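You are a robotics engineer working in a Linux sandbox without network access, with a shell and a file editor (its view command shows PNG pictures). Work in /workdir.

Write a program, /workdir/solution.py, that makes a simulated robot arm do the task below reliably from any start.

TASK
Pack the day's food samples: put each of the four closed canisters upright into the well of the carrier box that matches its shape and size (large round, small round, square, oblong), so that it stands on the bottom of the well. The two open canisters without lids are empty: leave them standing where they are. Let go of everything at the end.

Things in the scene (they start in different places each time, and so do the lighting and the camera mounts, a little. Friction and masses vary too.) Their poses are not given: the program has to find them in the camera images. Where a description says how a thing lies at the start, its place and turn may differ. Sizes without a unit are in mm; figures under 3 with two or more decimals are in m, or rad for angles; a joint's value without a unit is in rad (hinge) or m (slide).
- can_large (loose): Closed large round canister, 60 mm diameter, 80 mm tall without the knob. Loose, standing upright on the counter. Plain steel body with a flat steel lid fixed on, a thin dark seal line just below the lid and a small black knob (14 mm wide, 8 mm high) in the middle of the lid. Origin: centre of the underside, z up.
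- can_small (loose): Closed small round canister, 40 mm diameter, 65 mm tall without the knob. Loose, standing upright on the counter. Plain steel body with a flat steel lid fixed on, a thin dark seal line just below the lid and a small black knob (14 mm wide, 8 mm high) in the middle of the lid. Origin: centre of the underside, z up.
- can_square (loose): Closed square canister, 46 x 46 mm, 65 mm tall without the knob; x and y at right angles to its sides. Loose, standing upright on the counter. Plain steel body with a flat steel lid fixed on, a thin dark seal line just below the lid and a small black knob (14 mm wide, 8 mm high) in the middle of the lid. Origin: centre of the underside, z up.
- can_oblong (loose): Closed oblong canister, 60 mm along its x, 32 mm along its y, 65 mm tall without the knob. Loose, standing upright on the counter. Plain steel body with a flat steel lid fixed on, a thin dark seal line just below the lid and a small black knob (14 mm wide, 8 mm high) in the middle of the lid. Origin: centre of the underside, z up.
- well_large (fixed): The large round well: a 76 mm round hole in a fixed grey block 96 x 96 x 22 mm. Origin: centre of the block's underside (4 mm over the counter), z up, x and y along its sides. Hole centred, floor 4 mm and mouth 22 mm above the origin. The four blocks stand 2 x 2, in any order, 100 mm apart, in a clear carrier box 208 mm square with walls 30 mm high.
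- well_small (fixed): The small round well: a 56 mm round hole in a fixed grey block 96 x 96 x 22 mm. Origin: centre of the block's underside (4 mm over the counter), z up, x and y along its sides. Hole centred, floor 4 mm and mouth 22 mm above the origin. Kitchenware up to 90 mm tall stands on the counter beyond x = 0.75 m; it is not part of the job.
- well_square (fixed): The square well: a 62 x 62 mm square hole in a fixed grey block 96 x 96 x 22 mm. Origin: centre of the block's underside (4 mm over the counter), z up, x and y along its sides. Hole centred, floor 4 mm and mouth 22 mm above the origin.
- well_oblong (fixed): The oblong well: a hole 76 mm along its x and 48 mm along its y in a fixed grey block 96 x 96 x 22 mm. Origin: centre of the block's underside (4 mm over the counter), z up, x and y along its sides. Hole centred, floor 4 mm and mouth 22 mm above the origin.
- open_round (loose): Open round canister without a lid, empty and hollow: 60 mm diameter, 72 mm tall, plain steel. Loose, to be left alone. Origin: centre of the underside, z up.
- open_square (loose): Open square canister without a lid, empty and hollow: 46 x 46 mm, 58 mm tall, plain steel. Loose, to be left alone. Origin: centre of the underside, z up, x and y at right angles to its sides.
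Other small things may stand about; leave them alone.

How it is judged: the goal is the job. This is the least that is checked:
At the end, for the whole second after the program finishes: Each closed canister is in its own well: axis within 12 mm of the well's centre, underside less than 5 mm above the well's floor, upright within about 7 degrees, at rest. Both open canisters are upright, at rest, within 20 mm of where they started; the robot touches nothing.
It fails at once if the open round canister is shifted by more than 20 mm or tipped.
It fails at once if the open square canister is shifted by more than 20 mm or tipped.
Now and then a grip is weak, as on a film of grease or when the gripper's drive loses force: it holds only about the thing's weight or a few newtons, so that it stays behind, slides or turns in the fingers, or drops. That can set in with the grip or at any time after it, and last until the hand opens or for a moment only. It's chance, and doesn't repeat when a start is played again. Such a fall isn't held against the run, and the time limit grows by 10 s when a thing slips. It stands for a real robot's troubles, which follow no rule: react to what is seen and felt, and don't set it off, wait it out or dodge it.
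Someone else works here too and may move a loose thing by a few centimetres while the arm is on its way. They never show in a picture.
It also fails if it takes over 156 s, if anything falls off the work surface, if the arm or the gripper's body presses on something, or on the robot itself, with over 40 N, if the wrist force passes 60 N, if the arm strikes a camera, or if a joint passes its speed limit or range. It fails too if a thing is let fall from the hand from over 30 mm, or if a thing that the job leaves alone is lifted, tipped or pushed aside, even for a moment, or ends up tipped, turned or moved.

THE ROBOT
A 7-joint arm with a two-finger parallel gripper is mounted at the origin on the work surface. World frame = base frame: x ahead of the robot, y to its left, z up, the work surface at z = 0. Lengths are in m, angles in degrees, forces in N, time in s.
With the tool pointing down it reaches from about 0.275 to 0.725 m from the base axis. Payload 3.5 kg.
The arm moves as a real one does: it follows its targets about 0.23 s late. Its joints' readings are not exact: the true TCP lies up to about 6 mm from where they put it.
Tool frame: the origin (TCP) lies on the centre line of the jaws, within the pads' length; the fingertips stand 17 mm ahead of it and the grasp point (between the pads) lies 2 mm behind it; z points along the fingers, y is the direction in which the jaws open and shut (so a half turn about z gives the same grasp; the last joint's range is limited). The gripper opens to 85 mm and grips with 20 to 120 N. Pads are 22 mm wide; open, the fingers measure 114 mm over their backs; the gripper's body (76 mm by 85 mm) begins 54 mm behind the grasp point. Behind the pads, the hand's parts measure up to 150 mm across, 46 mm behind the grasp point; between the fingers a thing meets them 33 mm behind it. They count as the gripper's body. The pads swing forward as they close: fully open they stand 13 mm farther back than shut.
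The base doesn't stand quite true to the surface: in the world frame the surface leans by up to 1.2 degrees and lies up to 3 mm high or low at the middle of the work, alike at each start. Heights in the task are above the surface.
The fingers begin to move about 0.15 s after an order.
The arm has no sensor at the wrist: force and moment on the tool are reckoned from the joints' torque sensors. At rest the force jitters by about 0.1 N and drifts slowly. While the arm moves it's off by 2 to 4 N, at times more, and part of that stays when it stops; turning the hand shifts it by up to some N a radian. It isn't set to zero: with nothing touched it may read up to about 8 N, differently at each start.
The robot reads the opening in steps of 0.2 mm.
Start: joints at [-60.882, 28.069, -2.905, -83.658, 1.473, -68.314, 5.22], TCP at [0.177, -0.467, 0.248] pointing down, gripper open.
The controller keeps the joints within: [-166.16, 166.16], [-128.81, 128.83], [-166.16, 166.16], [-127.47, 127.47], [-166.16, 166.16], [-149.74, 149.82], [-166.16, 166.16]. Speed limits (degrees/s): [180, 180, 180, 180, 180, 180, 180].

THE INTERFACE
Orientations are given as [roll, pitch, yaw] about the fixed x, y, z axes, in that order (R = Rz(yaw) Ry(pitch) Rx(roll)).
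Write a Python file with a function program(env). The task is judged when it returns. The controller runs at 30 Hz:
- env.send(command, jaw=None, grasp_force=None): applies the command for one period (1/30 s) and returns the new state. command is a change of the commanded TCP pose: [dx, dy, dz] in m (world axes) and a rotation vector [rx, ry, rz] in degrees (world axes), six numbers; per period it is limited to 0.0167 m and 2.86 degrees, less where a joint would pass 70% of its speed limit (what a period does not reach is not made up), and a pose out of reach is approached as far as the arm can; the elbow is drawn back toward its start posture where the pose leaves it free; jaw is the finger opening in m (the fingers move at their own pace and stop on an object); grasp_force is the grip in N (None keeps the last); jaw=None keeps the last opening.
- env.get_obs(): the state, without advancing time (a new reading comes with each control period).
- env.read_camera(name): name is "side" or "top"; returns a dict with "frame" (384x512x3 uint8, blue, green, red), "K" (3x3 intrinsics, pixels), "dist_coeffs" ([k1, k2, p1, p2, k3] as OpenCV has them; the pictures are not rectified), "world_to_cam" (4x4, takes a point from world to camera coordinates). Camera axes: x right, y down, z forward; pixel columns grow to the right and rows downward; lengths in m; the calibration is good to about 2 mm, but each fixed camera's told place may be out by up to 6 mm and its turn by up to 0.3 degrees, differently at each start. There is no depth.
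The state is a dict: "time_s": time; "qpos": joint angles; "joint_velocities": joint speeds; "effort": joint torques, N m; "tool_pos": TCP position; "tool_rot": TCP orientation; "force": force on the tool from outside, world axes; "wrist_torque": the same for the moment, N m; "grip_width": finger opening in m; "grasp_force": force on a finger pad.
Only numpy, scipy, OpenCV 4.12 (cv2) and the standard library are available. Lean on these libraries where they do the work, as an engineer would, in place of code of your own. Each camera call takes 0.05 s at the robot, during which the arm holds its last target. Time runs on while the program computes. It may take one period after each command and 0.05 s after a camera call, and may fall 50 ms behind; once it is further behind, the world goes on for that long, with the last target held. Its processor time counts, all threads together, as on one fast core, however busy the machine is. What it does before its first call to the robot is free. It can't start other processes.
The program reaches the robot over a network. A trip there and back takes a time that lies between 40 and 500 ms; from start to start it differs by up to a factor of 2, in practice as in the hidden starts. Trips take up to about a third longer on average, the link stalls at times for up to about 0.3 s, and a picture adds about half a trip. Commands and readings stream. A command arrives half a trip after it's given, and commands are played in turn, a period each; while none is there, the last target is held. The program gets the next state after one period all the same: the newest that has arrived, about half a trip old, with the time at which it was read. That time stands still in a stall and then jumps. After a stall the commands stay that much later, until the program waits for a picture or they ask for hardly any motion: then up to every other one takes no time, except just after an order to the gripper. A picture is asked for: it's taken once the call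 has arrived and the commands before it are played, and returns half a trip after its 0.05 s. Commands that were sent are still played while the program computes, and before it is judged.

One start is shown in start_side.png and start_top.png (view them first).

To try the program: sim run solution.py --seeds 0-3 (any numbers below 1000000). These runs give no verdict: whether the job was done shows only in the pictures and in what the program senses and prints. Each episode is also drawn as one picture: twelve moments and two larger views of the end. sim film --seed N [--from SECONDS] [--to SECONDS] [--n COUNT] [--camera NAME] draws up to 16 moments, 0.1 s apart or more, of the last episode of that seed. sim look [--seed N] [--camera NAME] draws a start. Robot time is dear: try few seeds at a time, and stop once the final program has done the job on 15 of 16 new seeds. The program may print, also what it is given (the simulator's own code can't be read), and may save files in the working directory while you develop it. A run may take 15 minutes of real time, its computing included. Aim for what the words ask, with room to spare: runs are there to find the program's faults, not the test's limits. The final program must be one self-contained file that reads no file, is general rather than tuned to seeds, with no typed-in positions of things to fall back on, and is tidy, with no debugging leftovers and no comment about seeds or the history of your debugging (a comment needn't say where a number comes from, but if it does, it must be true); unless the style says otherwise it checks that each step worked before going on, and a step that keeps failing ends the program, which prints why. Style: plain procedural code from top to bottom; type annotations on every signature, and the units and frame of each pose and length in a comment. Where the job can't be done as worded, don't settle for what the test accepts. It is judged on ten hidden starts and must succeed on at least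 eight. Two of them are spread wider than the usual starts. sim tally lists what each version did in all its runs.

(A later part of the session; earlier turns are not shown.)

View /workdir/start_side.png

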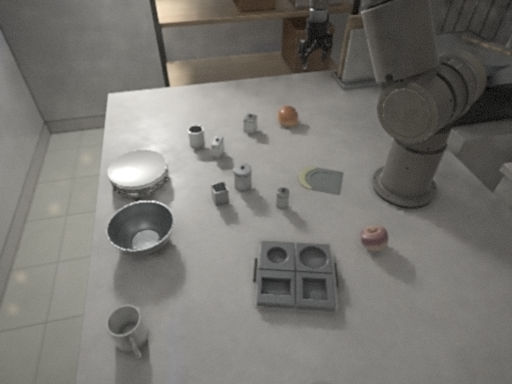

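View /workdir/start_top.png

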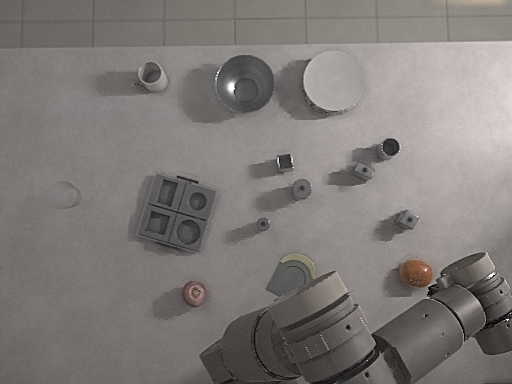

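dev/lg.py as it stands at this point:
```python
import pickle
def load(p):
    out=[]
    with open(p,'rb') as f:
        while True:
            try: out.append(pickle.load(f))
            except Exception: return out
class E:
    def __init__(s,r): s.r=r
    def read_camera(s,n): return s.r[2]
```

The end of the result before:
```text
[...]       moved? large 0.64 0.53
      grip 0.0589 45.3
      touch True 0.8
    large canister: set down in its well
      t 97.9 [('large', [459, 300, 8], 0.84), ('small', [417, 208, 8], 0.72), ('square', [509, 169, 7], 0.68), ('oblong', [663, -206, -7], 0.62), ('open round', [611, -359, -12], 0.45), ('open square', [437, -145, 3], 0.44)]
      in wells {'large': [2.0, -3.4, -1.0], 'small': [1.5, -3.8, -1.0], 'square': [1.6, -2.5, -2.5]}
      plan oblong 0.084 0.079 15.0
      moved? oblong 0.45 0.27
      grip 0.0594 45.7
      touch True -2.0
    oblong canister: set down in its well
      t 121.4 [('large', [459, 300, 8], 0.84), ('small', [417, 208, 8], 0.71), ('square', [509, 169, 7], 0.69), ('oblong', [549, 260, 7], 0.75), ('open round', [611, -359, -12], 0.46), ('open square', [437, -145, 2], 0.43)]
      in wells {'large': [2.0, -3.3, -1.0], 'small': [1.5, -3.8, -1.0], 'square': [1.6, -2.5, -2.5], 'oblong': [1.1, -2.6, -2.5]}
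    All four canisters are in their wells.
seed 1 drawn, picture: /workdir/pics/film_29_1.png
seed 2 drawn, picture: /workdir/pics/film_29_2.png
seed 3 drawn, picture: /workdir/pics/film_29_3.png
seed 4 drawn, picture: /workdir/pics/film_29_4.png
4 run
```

```bash
cd /workdir; cat > dev/tl.py <<'E'
import sys;sys.path.insert(0,'dev')
from lg import *
import numpy as np
np.set_printoptions(suppress=True,linewidth=200)
a,b,k=float(sys.argv[2]),float(sys.argv[3]),int(sys.argv[4]);i=0
for r in load(sys.argv[1]):
    o=r[3]
    if a<o['time_s']<b:
        i+=1
        if r[0]=='c': print('cam',r[1])
        elif i%k==0 or r[2] is not None: print('%.2f'%o['time_s'],(o['tool_pos']*1e3).round(1),o['force'].round(1),o['wrist_torque'].round(2),round(o['grip_width']*1e3,1),round(o['grasp_force'],1),r[2])
E
python3 dev/tl.py data/r_75029_7621.pkl 21.5 31 5; echo; python3 dev/tl.py data/r_33047_7622.pkl 23 29 3; sim film --seed 2 --from 22 --to 32 --n 12; sim film --seed 4 --from 24.5 --to 28.5 --n 12
```

```text
21.66 [503.3 -74.   63.5] [-0.1  1.1 -4.5] [ 0.32  0.05 -0.04] 84.0 0.0 None
21.76 [503.5 -74.   63.8] [-0.3  1.1 -4.6] [ 0.35  0.03 -0.05] 84.0 0.0 0.0
21.82 [503.6 -74.   64. ] [-0.1  0.8 -4.8] [ 0.36  0.03 -0.05] 84.0 0.0 None
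21.99 [502.2 -73.7  64.1] [-0.5  0.3 -6. ] [0.46 0.11 0.03] 84.0 0.0 None
22.16 [505.7 -73.7  66. ] [-0.2  0.8 -5. ] [ 0.36 -0.08 -0.06] 63.6 0.0 None
22.32 [505.7 -74.1  66.3] [-0.3  1.6  5.4] [ 0.6  -0.33 -0.04] 58.8 45.2 None
22.49 [505.7 -74.2  66.3] [-2.   2.5 13. ] [ 0.96 -0.37  0.04] 58.8 45.9 None
22.66 [506.1 -74.4  66.3] [-3.5  2.5 17.2] [ 1.05 -0.26  0.04] 58.8 46.4 None
22.82 [505.7 -74.2  66.4] [ 0.9  0.1 -4.4] [ 0.37 -0.31 -0.03] 58.8 44.3 None
22.99 [503.2 -73.5  72.4] [-0.5  0.5 -8.2] [ 0.42  0.05 -0.07] 58.8 44.1 None
23.16 [503.4 -73.7  87.4] [-0.8 -0.3 -7.5] [ 0.42  0.05 -0.06] 58.3 52.0 None
23.32 [504.3 -73.6 104.1] [-1.2  0.8 -8.9] [ 0.49  0.01 -0.11] 58.3 52.0 None
23.49 [504.6 -73.6 118.3] [-1.1 -1.  -7.6] [ 0.5   0.02 -0.04] 58.3 52.0 None
23.66 [504.4 -73.8 125.2] [-0.9  0.6 -8.5] [ 0.5   0.02 -0.07] 58.3 52.0 None
23.82 [504.  -74.3 127.2] [-1.3 -0.6 -7.3] [ 0.33  0.06 -0.07] 58.3 52.0 None
23.99 [504.4 -64.1 127.9] [-0.2 -0.6 -7.6] [ 0.29  0.09 -0.04] 58.3 52.0 None
24.16 [502.7 -38.7 127.3] [ 0.4 -0.5 -7.9] [0.41 0.1  0.03] 58.3 52.0 None
24.32 [501.3  -7.3 128. ] [-0.2 -0.4 -8. ] [ 0.46  0.06 -0.02] 58.3 52.0 None
24.49 [499.8  23.6 128.9] [-0.   0.6 -8.3] [ 0.55  0.03 -0.  ] 58.3 52.0 None
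24.66 [496.7  50.  128.1] [-0.4 -2.1 -7.4] [0.44 0.13 0.05] 58.3 52.0 None
24.82 [494.8  82.1 128.1] [-1.1 -1.  -7.3] [ 0.43  0.04 -0.05] 58.3 52.0 None
24.99 [492.6 115.1 128. ] [-0.1 -0.6 -7.8] [0.47 0.1  0.03] 58.3 52.0 None
25.16 [490.4 148.3 127.9] [ 0.2 -0.1 -9. ] [0.53 0.07 0.01] 58.3 52.0 None
25.32 [488.5 177.8 128.1] [-0.3  0.1 -9.2] [0.65 0.05 0.04] 58.3 52.0 None
25.49 [487.4 194.9 127.9] [-2.   0.3 -6.6] [ 0.46  0.06 -0.1 ] 58.3 52.0 None
25.66 [487.4 198.7 127.7] [-0.9 -1.  -6.6] [ 0.41  0.1  -0.03] 58.3 52.0 None
25.82 [487.3 200.3 127.3] [-0.4 -0.8 -6.6] [0.41 0.1  0.01] 58.3 52.0 None
25.99 [487.5 201.4 127. ] [-0.  -0.9 -6.9] [0.4  0.15 0.04] 58.3 52.0 None
26.16 [487.5 201.  127.5] [ 0.3 -1.1 -6.8] [0.42 0.13 0.07] 58.3 52.0 None
cam side
26.58 [487.4 200.8 127.6] [-0.3 -1.3 -7.3] [0.46 0.1  0.03] 58.3 52.0 None
26.75 [487.4 200.9 127.6] [ 0.1 -1.8 -6.9] [0.42 0.02 0.02] 58.3 52.0 None
26.92 [487.  199.6 126.6] [-0.8 -0.3 -6.4] [ 0.3   0.06 -0.08] 58.3 52.0 None
27.08 [488.3 200.4 125.4] [-1.3 -0.6 -6.9] [ 0.37  0.02 -0.1 ] 58.3 52.1 None
27.25 [488.5 201.6 116.8] [-0.7  0.2 -6.7] [ 0.4   0.   -0.05] 58.3 52.1 None
27.42 [486.8 200.8 105.3] [-0.8 -0.5 -6.6] [ 0.33  0.07 -0.03] 58.3 52.1 None
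27.58 [486.8 201.  100.6] [-0.6 -0.6 -6.9] [ 0.37  0.04 -0.03] 58.3 52.1 None
27.75 [487.1 201.1  99.6] [-0.3  0.  -6.2] [ 0.32  0.04 -0.03] 58.3 52.1 None
27.92 [487.  200.9  99.1] [-0.6 -0.2 -6.3] [ 0.33  0.06 -0.03] 58.3 52.1 None
28.08 [486.4 201.   98.4] [ 0.5  1.3 -6.3] [ 0.35 -0.03  0.01] 58.3 52.0 None
28.25 [487.5 200.4  98.8] [-0.5  0.2 -6.9] [ 0.45 -0.13 -0.09] 58.3 52.0 None
28.42 [487.1 200.   97.8] [-0.8 -0.2 -7. ] [ 0.37 -0.02 -0.04] 58.3 52.0 None
28.58 [486.9 200.5  96.7] [ 0.5 -0.4 -7.2] [0.41 0.01 0.04] 58.3 52.0 None
28.75 [486.7 200.6  95.8] [ 0.6 -0.7 -6.8] [0.36 0.06 0.1 ] 58.3 52.0 None
28.92 [487.8 201.2  95. ] [ 0.6 -0.2 -6.4] [0.34 0.04 0.06] 58.3 52.0 None
29.08 [487.4 200.8  93.5] [ 0.6 -0.5 -6.7] [0.36 0.04 0.05] 58.3 52.0 None
29.25 [487.7 200.7  92.6] [ 0.8 -0.7 -3.1] [ 0.35 -0.09  0.03] 58.3 52.3 None
29.38 [488.  200.7  92. ] [ 1.6 -0.6 -4.8] [ 0.39 -0.03 -0.01] 58.3 52.2 0.08
29.42 [487.9 200.7  91.5] [ 2.4 -0.6 -5. ] [ 0.4  -0.8  -0.02] 58.3 52.1 None
29.58 [487.8 200.9  90.3] [ 3.3  0.2 -6.1] [ 0.51 -1.06 -0.03] 58.3 52.1 None
29.75 [485.9 200.1  90.9] [-0.4 -0.1 -4.3] [ 0.34 -0.04 -0.03] 74.5 0.0 None
29.92 [486.6 200.3  92.4] [-1.1 -0.4 -5.2] [ 0.42 -0.09 -0.07] 80.0 0.0 None
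30.08 [486.9 200.5  92.8] [-1.3 -0.6 -5.1] [ 0.43 -0.09 -0.07] 80.0 0.0 None
30.25 [487.1 200.6  93.1] [-1.2 -0.4 -5.1] [ 0.42 -0.08 -0.07] 80.0 0.0 None
30.42 [486.6 200.4  94.3] [-0.9 -0.2 -5.5] [ 0.42 -0.1  -0.06] 80.0 0.0 None
30.58 [485.  199.5 105.1] [-0.5 -0.2 -7.2] [ 0.51 -0.07 -0.01] 80.0 0.0 None
30.75 [487.6 201.  126.6] [ 0.3  0.7 -5.5] [ 0.46 -0.06  0.01] 80.0 0.0 None
30.92 [487.4 200.8 136.8] [ 0.  -0.4 -6. ] [ 0.5  -0.07  0.01] 80.0 0.0 None

23.10 [620.4 -46.   66. ] [ 2.1 -0.7  0.9] [-0.17 -0.3   0.12] 70.1 0.0 None
23.20 [620.3 -46.   58. ] [ 1.1 -1.2  0.4] [-0.21 -0.15  0.07] 70.1 0.0 None
23.30 [620.1 -46.   52.1] [ 0.2 -1.2  0.7] [-0.22 -0.03  0.03] 70.1 0.0 None
23.40 [620.2 -46.   49.2] [ 0.5 -1.5 -0. ] [-0.23 -0.09  0.05] 70.1 0.0 None
23.50 [620.5 -46.   48.2] [ 0.7 -1.2  0.5] [-0.21 -0.1   0.07] 70.1 0.0 None
23.60 [620.5 -46.   47.4] [ 1.1 -1.3 -0.2] [-0.18 -0.18  0.08] 70.1 0.0 None
23.70 [620.2 -46.   46.6] [ 0.5 -1.4 -0.2] [-0.21 -0.09  0.05] 70.1 0.0 None
23.80 [619.9 -46.   45.9] [ 0.8 -1.8 -0.1] [-0.26 -0.15  0.07] 70.1 0.0 None
23.90 [619.8 -46.   45.8] [ 0.7 -1.4 -0. ] [-0.21 -0.09  0.07] 70.1 0.0 None
23.93 [620.  -46.   46.1] [ 0.3 -1.5 -0.1] [-0.19 -0.05  0.03] 70.1 0.0 0.0
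24.00 [620.2 -46.   46.5] [-0.  -1.2 -0.2] [-0.16 -0.    0.03] 70.1 0.0 None
24.10 [620.4 -46.   46.8] [ 0.1 -1.5 -0.5] [-0.19 -0.03  0.04] 70.1 0.0 None
24.20 [620.5 -45.9  47.1] [ 0.  -1.6 -0.9] [-0.21 -0.01  0.04] 67.6 0.0 None
24.30 [620.9 -45.8  47.8] [ 0.4 -1.2 -0.7] [-0.12 -0.07  0.06] 53.3 0.0 None
24.40 [621.5 -45.8  48.6] [-0.  -0.3 -2. ] [ 0.01 -0.01  0.02] 45.8 41.6 None
24.50 [621.1 -45.8  48.3] [ 0.9 -0.5  3.1] [ 0.15 -0.06  0.03] 45.8 42.3 None
24.60 [621.1 -45.8  48.3] [ 0.4 -0.4  2.1] [0.1  0.01 0.03] 45.8 42.1 None
24.70 [621.1 -45.8  48.3] [ 0.7 -0.3  2.3] [ 0.12 -0.02  0.02] 45.8 42.1 None
24.80 [621.1 -45.8  48.3] [ 0.7 -0.3  2.8] [ 0.13 -0.01  0.03] 45.8 42.1 None
24.90 [621.1 -45.8  48.3] [ 1.1 -0.5  0.6] [ 0.01 -0.17  0.03] 45.8 42.0 None
25.00 [620.8 -45.6  48.5] [ 0.1 -0.6 -3.8] [-0.04 -0.05  0.02] 45.8 41.6 None
25.10 [620.1 -45.5  51.8] [ 1.5 -0.9 -4.9] [ 0.   -0.28  0.1 ] 45.8 41.6 None
25.20 [619.3 -45.7  58.3] [ 1.3 -0.4 -5.7] [ 0.13 -0.28  0.1 ] 45.8 41.6 None
25.30 [619.9 -45.8  67.4] [-0.1 -1.2 -5.2] [-0.01 -0.05  0.02] 45.8 41.6 None
25.40 [620.9 -45.8  77.5] [ 1.3 -1.1 -4.4] [-0.03 -0.23  0.09] 45.8 41.6 None
25.50 [621.  -45.8  87.3] [ 1.8 -1.3 -5.4] [-0.02 -0.32  0.12] 45.8 41.6 None
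25.60 [621.1 -45.8  96.8] [ 1.6 -0.2 -4.7] [ 0.1  -0.29  0.09] 45.8 41.6 None
25.70 [621.4 -45.8 105.1] [ 3.1  0.1 -3.9] [ 0.16 -0.49  0.16] 45.8 41.6 None
25.80 [621.4 -45.8 110.6] [ 2.  -0.5 -3.5] [ 0.   -0.32  0.12] 45.8 41.6 None
25.90 [621.2 -45.8 113.1] [ 2.7 -0.5 -3. ] [-0.01 -0.4   0.13] 45.3 51.3 None
26.00 [620.9 -45.7 113.9] [ 2.   0.4 -2.6] [ 0.13 -0.34  0.11] 45.8 18.2 None
26.10 [621.3 -45.2 115.3] [ 3.2  0.2 -0.6] [ 0.09 -0.47  0.15] 44.0 0.0 None
26.20 [618.6 -42.  115.5] [ 3.6 -2.3 -1.8] [-0.15 -0.56  0.2 ] 28.2 0.0 None
26.30 [613.2 -30.7 115. ] [ 2.8 -1.4 -2.5] [-0.04 -0.44  0.16] 12.3 0.0 None
26.40 [606.5 -15.6 115.3] [ 0.6 -0.1 -2.3] [ 0.07 -0.16  0.07] 0.2 0.0 None
26.50 [602.5  -7.4 116.1] [ 0.4 -0.3 -2. ] [ 0.02 -0.12  0.07] 0.0 0.0 None
26.60 [601.2  -6.2 118. ] [ 1.3 -1.  -2. ] [-0.06 -0.22  0.09] 0.0 0.0 None
26.69 [599.8  -5.9 122.4] [ 0.4  0.1 -2.3] [ 0.14 -0.09  0.03] 0.0 0.0 None
26.80 [598.6  -6.5 130.3] [ 1.1  0.7 -1.9] [ 0.25 -0.22  0.06] 0.0 0.0 None
26.90 [599.9  -5.8 137. ] [ 1.2  1.  -1.6] [ 0.31 -0.21  0.05] 0.0 0.0 None
27.00 [599.7  -4.7 139.5] [ 1.2  0.2 -2.4] [ 0.17 -0.2   0.06] 0.0 0.0 None
27.10 [598.8  -4.3 140.8] [ 1.7  0.3 -1.7] [ 0.15 -0.26  0.09] 0.0 0.0 None
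27.20 [597.8  -1.8 144.7] [ 2.8 -1.1 -1.6] [-0.02 -0.43  0.16] 0.0 0.0 None
27.30 [597.    9.1 152.5] [ 2.7 -2.5 -0.2] [-0.25 -0.36  0.14] 0.0 0.0 None
27.40 [592.6  31.7 159.5] [ 2.4 -1.6 -0.8] [-0.1  -0.32  0.13] 0.0 0.0 None
27.50 [583.2  62.4 163.6] [ 2.9 -2.1 -0.9] [-0.21 -0.44  0.16] 0.0 0.0 None
27.59 [572.8  94.  165.8] [ 2.  -0.1 -2.1] [ 0.13 -0.28  0.09] 0.0 0.0 None
27.70 [557.5 130.9 168.1] [ 3.2 -1.6 -1.1] [-0.18 -0.47  0.18] 0.0 0.0 None
27.80 [540.9 164.7 170. ] [ 2.6 -0.2 -1.3] [ 0.05 -0.4   0.13] 0.0 0.0 None
27.90 [521.9 197.4 171.8] [ 1.3  0.2 -1.4] [ 0.11 -0.18  0.07] 0.0 0.0 None
28.00 [500.6 228.8 173.5] [ 2.7 -1.7 -0.8] [-0.23 -0.39  0.16] 0.0 0.0 None
28.10 [477.2 258.6 175.3] [ 2.3 -0.6 -1.4] [-0.   -0.33  0.13] 0.0 0.0 None
28.20 [451.7 286.7 177.1] [ 3.3 -0.8 -2.6] [ 0.03 -0.51  0.19] 0.0 0.0 None
28.30 [424.2 312.9 178.9] [ 1.9 -0.4 -1.5] [ 0.05 -0.27  0.11] 0.0 0.0 None
28.40 [394.8 336.9 180.7] [ 2.5 -0.8 -0.3] [-0.1  -0.35  0.13] 0.0 0.0 None
28.50 [363.8 358.8 182.5] [ 3.  -0.8 -1.5] [-0.03 -0.42  0.16] 0.0 0.0 None
28.59 [333.9 376.6 184.3] [ 3.2 -0.1 -1.1] [ 0.03 -0.46  0.18] 0.0 0.0 None
28.70 [297.1 395.  186.3] [ 3.4  0.2 -1.5] [ 0.11 -0.47  0.18] 0.0 0.0 None
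28.80 [261.9 409.  188.2] [ 3.6  0.3 -1.6] [ 0.12 -0.53  0.2 ] 0.0 0.0 None
28.90 [227.  420.  190.2] [ 2.7  1.3 -1.8] [ 0.27 -0.41  0.19] 0.0 0.0 None
picture: /workdir/pics/part_0_2.png
picture: /workdir/pics/part_1_4.png
```

View /workdir/pics/part_0_2.png

View /workdir/pics/part_1_4.png

```bash
cd /workdir; cat > dev/th.py <<'E'
import glob,sys;sys.path.insert(0,'dev')
from lg import *
exec(open('dev/core.py').read())
ims=[]
for f in sys.argv[1:]:
  for r in load(f):
    if r[0]=='c' and r[1]=='side' and r[3]['grasp_force']>5 and r[3]['grip_width']>.01:
        v=take_view(E(r),'side',np.zeros(6));o=project(v,r[3]['tool_pos']-.02*UP)
        ims.append(cv2.convertScaleAbs(cv2.resize(cv2.getRectSubPix(v['colour'],(140,140),tuple(o)),None,fx=3,fy=3,interpolation=cv2.INTER_CUBIC),alpha=1.9))
ims+= [ims[0]*0]*(-len(ims)%4)
cv2.imwrite('pics/h.png',np.vstack([np.hstack(ims[i:i+4]) for i in range(0,len(ims),4)]))
E
python3 dev/th.py data/r_45435_7621.pkl data/r_75029_7621.pkl data/r_54956_7621.pkl data/r_33047_7622.pkl; sim tally | tail -3
```

View /workdir/pics/h.png

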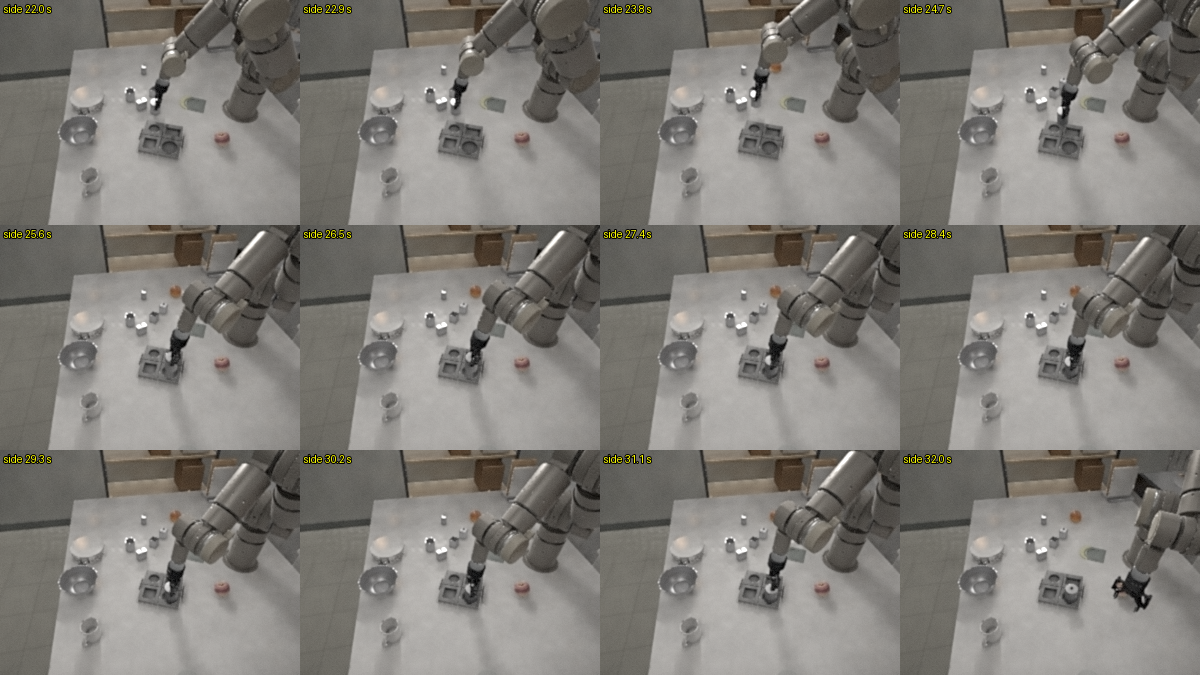

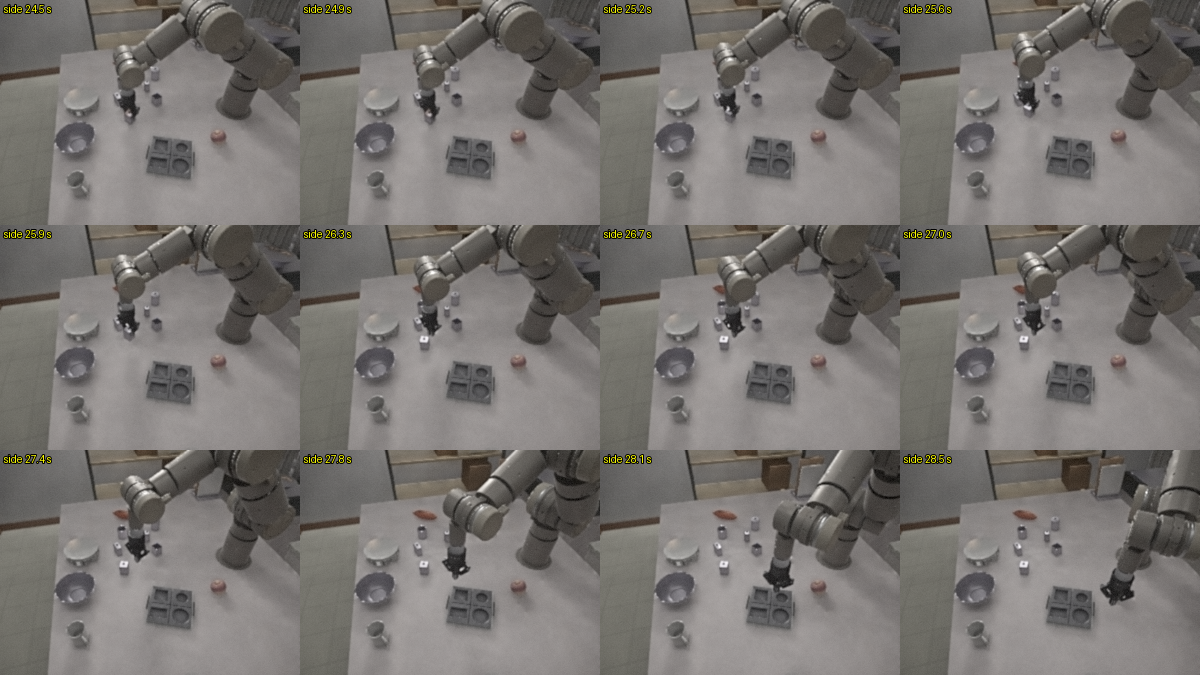

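```text
version 6, dev/cal.py: 1 runs, on seeds 0; peak wrist force 2 N, highest fall 0 mm, largest shift of a thing to be left alone 0 mm
version 7, dev/logged.py: 4 runs, on seeds 1-4; peak wrist force 23 N, highest fall 36 mm, largest shift of a thing to be left alone 0 mm
The program as it stands hasn't run.
```

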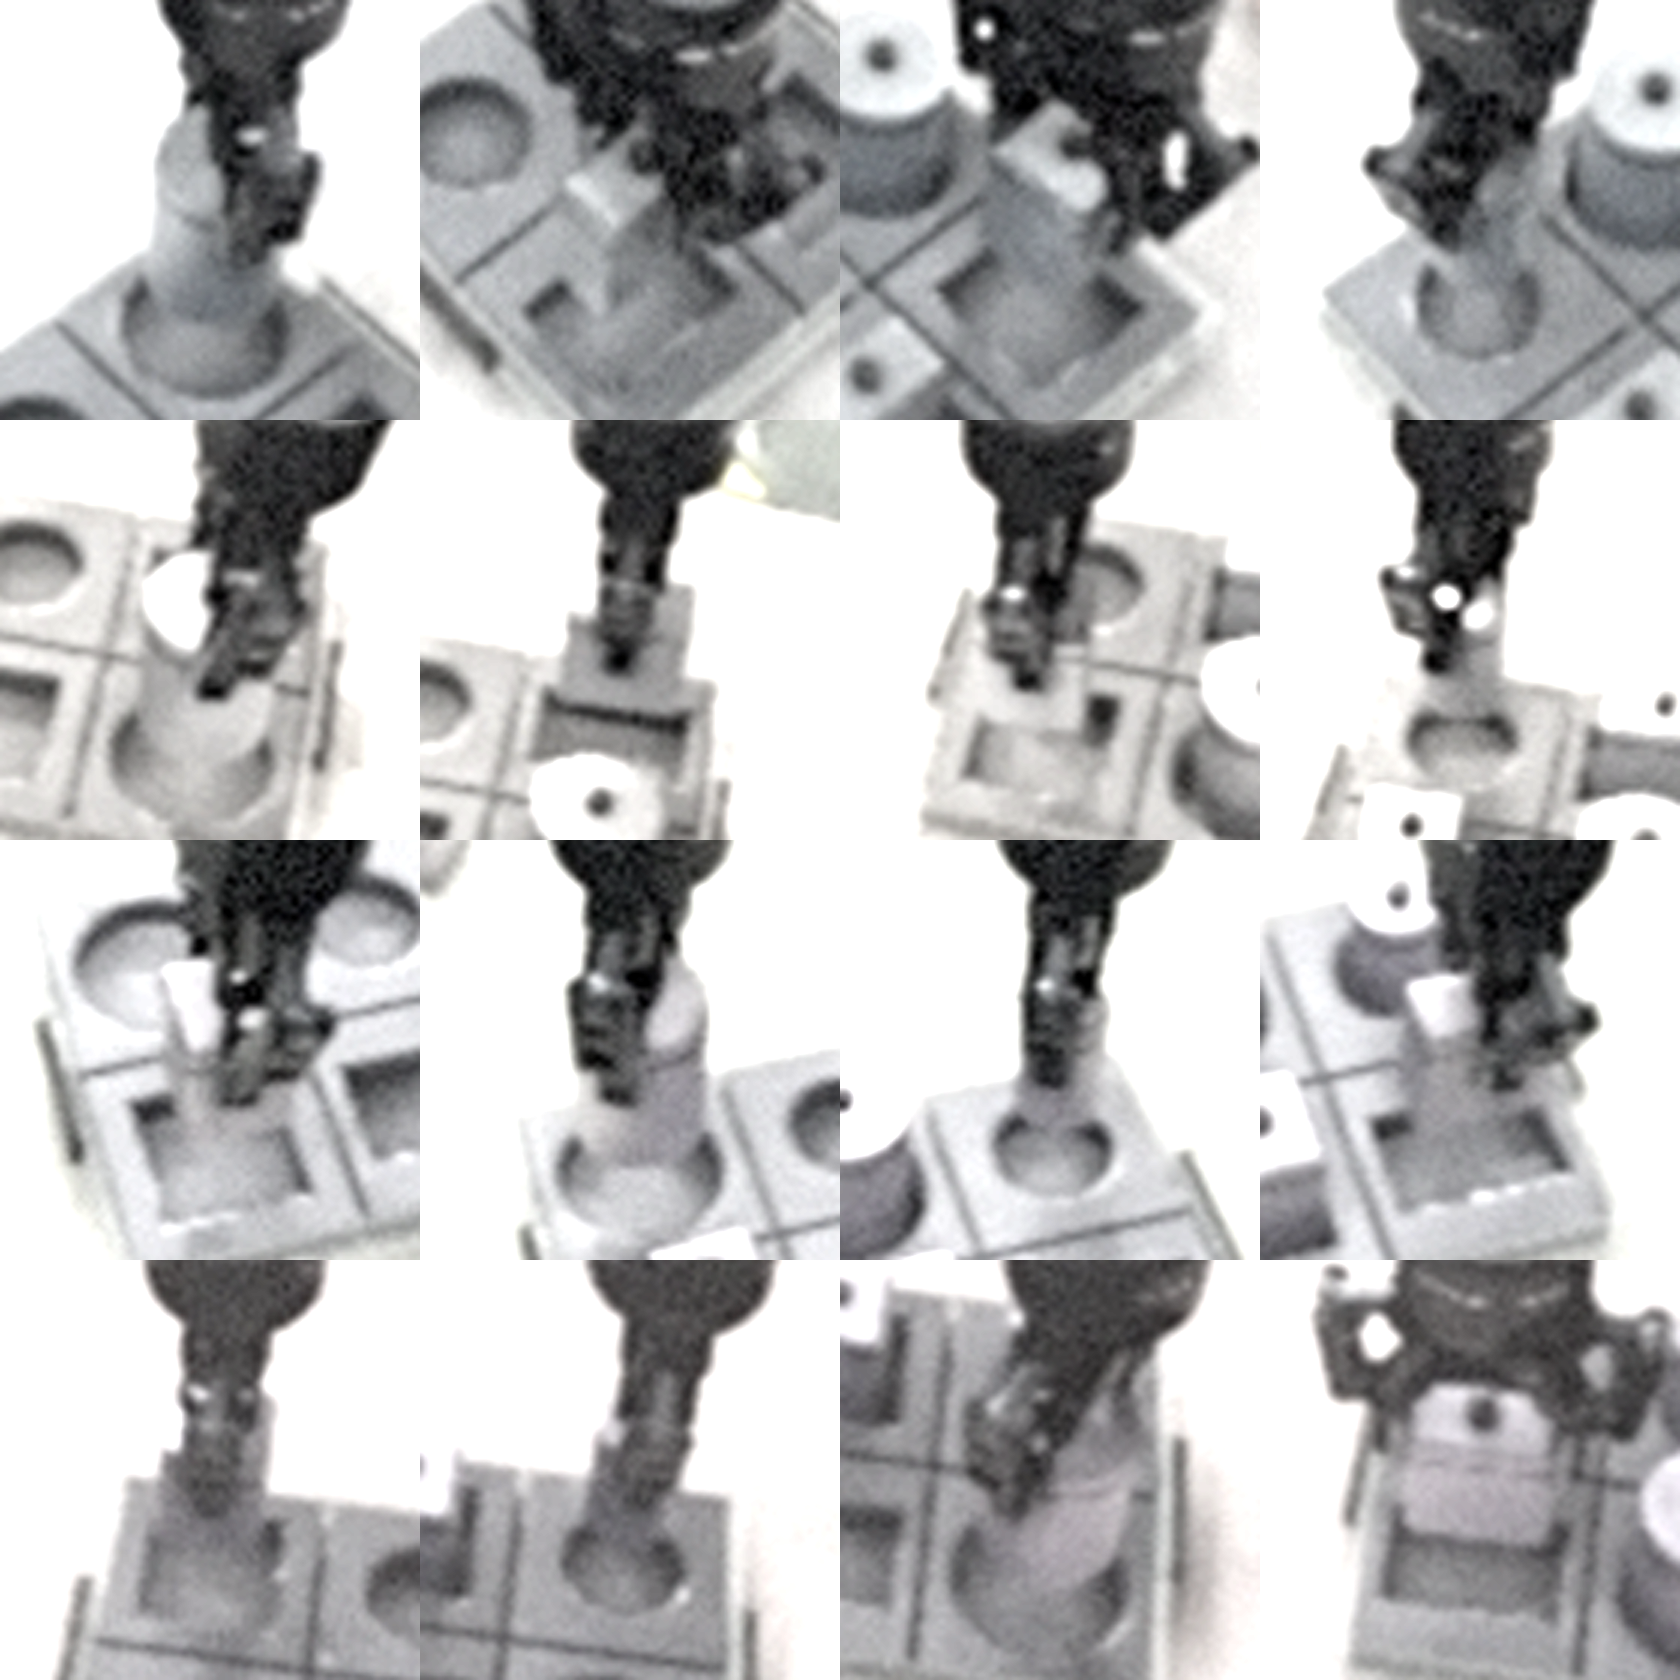

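```bash
cd /workdir; python3 dev/tl.py data/r_75029_7621.pkl 5.5 6.5 6;python3 dev/tl.py data/r_54956_7621.pkl 1.9 2.9 6; cat > dev/t3.py <<'E'
import glob,sys,pickle;sys.path.insert(0,'dev')
from lg import *
exec(open('dev/core.py').read())
for f in glob.glob('data/r_*'):
    S=[r[3] for r in load(f) if r[0]=='s'];run=[]
    for o in S:
        if o['grasp_force']>30 and o['grip_width']>.02: run.append((o['grip_width']*1e3,o['grasp_force']))
        elif run:
            a=np.array(run);run=[]
            if len(a)>20:print(f,len(a),'w0 %.1f min %.1f max %.1f  f0 %.1f min %.1f max %.1f'%(a[8,0],a[8:-2,0].min(),a[8:-2,0].max(),a[8,1],a[8:-2,1].min(),a[8:-2,1].max()))
ims=[]
for f in sorted(glob.glob('data/s_*'))[:12]:
    d=pickle.load(open(f,'rb'));v=take_view(E((0,0,d['top'][0])),'top',np.zeros(6));im=v['colour'].copy()
    p=find_clutter(v);p[:,2]=.04
    for a in project(v,p):cv2.circle(im,tuple(map(int,a)),2,(0,255,0),-1)
    ims.append(cv2.resize(im[130:680,100:1000],None,fx=.6,fy=.6))
cv2.imwrite('pics/h.png',np.vstack([np.hstack(ims[i:i+3]) for i in range(0,12,3)]))
E
python3 dev/t3.py
```

View /workdir/pics/h.png

```text
5.70 [ 447.6 -318.8  155.9] [-2.8 -1.7 -3.4] [-0.27  0.29 -0.16] 0.0 0.0 None
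5.90 [ 462.2 -255.8  160.1] [-4.5  1.2 -4.6] [-0.28  0.26 -0.13] 0.0 0.0 None
6.10 [ 469.1 -181.9  161.2] [-2.5  0.1 -5.4] [-0.21  0.38 -0.13] 0.0 0.0 None
6.30 [ 464.4 -106.7  161.7] [-1.3 -2.2 -4.9] [-0.17  0.4  -0.26] 0.0 0.0 None
2.08 [ 276.7 -425.7  213.3] [ 0.2  0.7 -0.2] [-0.13  0.04  0.03] 0.0 0.0 None
2.27 [ 297.3 -414.   205.6] [-1.2 -0.7  0.8] [-0.24  0.1  -0.02] 0.0 0.0 None
2.48 [ 317.5 -401.2  197.9] [-0.9 -1.2 -0.4] [-0.32  0.14 -0.03] 0.0 0.0 None
2.67 [ 337.1 -387.4  190.2] [-2.8 -1.  -0.7] [-0.34  0.25  0.05] 0.0 0.0 None
2.88 [ 356.1 -372.7  182.5] [-1.3 -2.2  1.7] [-0.34  0.07 -0.03] 0.0 0.0 None
data/r_75029_7621.pkl 215 w0 58.8 min 58.3 max 58.8  f0 45.8 min 44.0 max 52.6
data/r_75029_7621.pkl 308 w0 32.0 min 32.0 max 32.0  f0 40.4 min 39.0 max 41.1
data/r_75029_7621.pkl 308 w0 46.5 min 46.5 max 46.5  f0 41.0 min 40.4 max 42.0
data/r_75029_7621.pkl 319 w0 39.0 min 39.0 max 39.0  f0 41.3 min 40.9 max 42.5
data/r_54956_7621.pkl 288 w0 45.5 min 45.5 max 45.5  f0 45.1 min 42.6 max 45.2
data/r_54956_7621.pkl 321 w0 58.8 min 58.8 max 58.8  f0 45.2 min 44.4 max 46.0
data/r_54956_7621.pkl 301 w0 39.0 min 39.0 max 39.0  f0 41.1 min 40.7 max 42.8
data/r_54956_7621.pkl 355 w0 31.5 min 31.5 max 31.5  f0 41.2 min 40.8 max 43.1
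data/r_45435_7621.pkl 334 w0 58.9 min 58.9 max 58.9  f0 45.0 min 44.2 max 46.3
data/r_45435_7621.pkl 339 w0 31.5 min 31.5 max 31.5  f0 41.2 min 40.7 max 42.9
data/r_45435_7621.pkl 374 w0 45.6 min 45.6 max 45.6  f0 42.6 min 41.4 max 43.9
data/r_45435_7621.pkl 159 w0 38.8 min 38.8 max 38.8  f0 41.6 min 40.7 max 41.6
data/r_45435_7621.pkl 215 w0 38.7 min 38.7 max 38.7  f0 46.7 min 46.7 max 48.9
data/r_33047_7622.pkl 48 w0 45.8 min 45.8 max 45.8  f0 42.1 min 41.6 max 42.1
data/r_33047_7622.pkl 292 w0 46.1 min 46.1 max 46.1  f0 41.7 min 41.1 max 42.8
data/r_33047_7622.pkl 291 w0 38.7 min 38.7 max 38.7  f0 46.6 min 46.6 max 49.4
data/r_33047_7622.pkl 360 w0 58.9 min 58.9 max 58.9  f0 45.3 min 44.4 max 46.1
data/r_33047_7622.pkl 346 w0 59.4 min 59.4 max 59.4  f0 45.6 min 44.6 max 46.7
```

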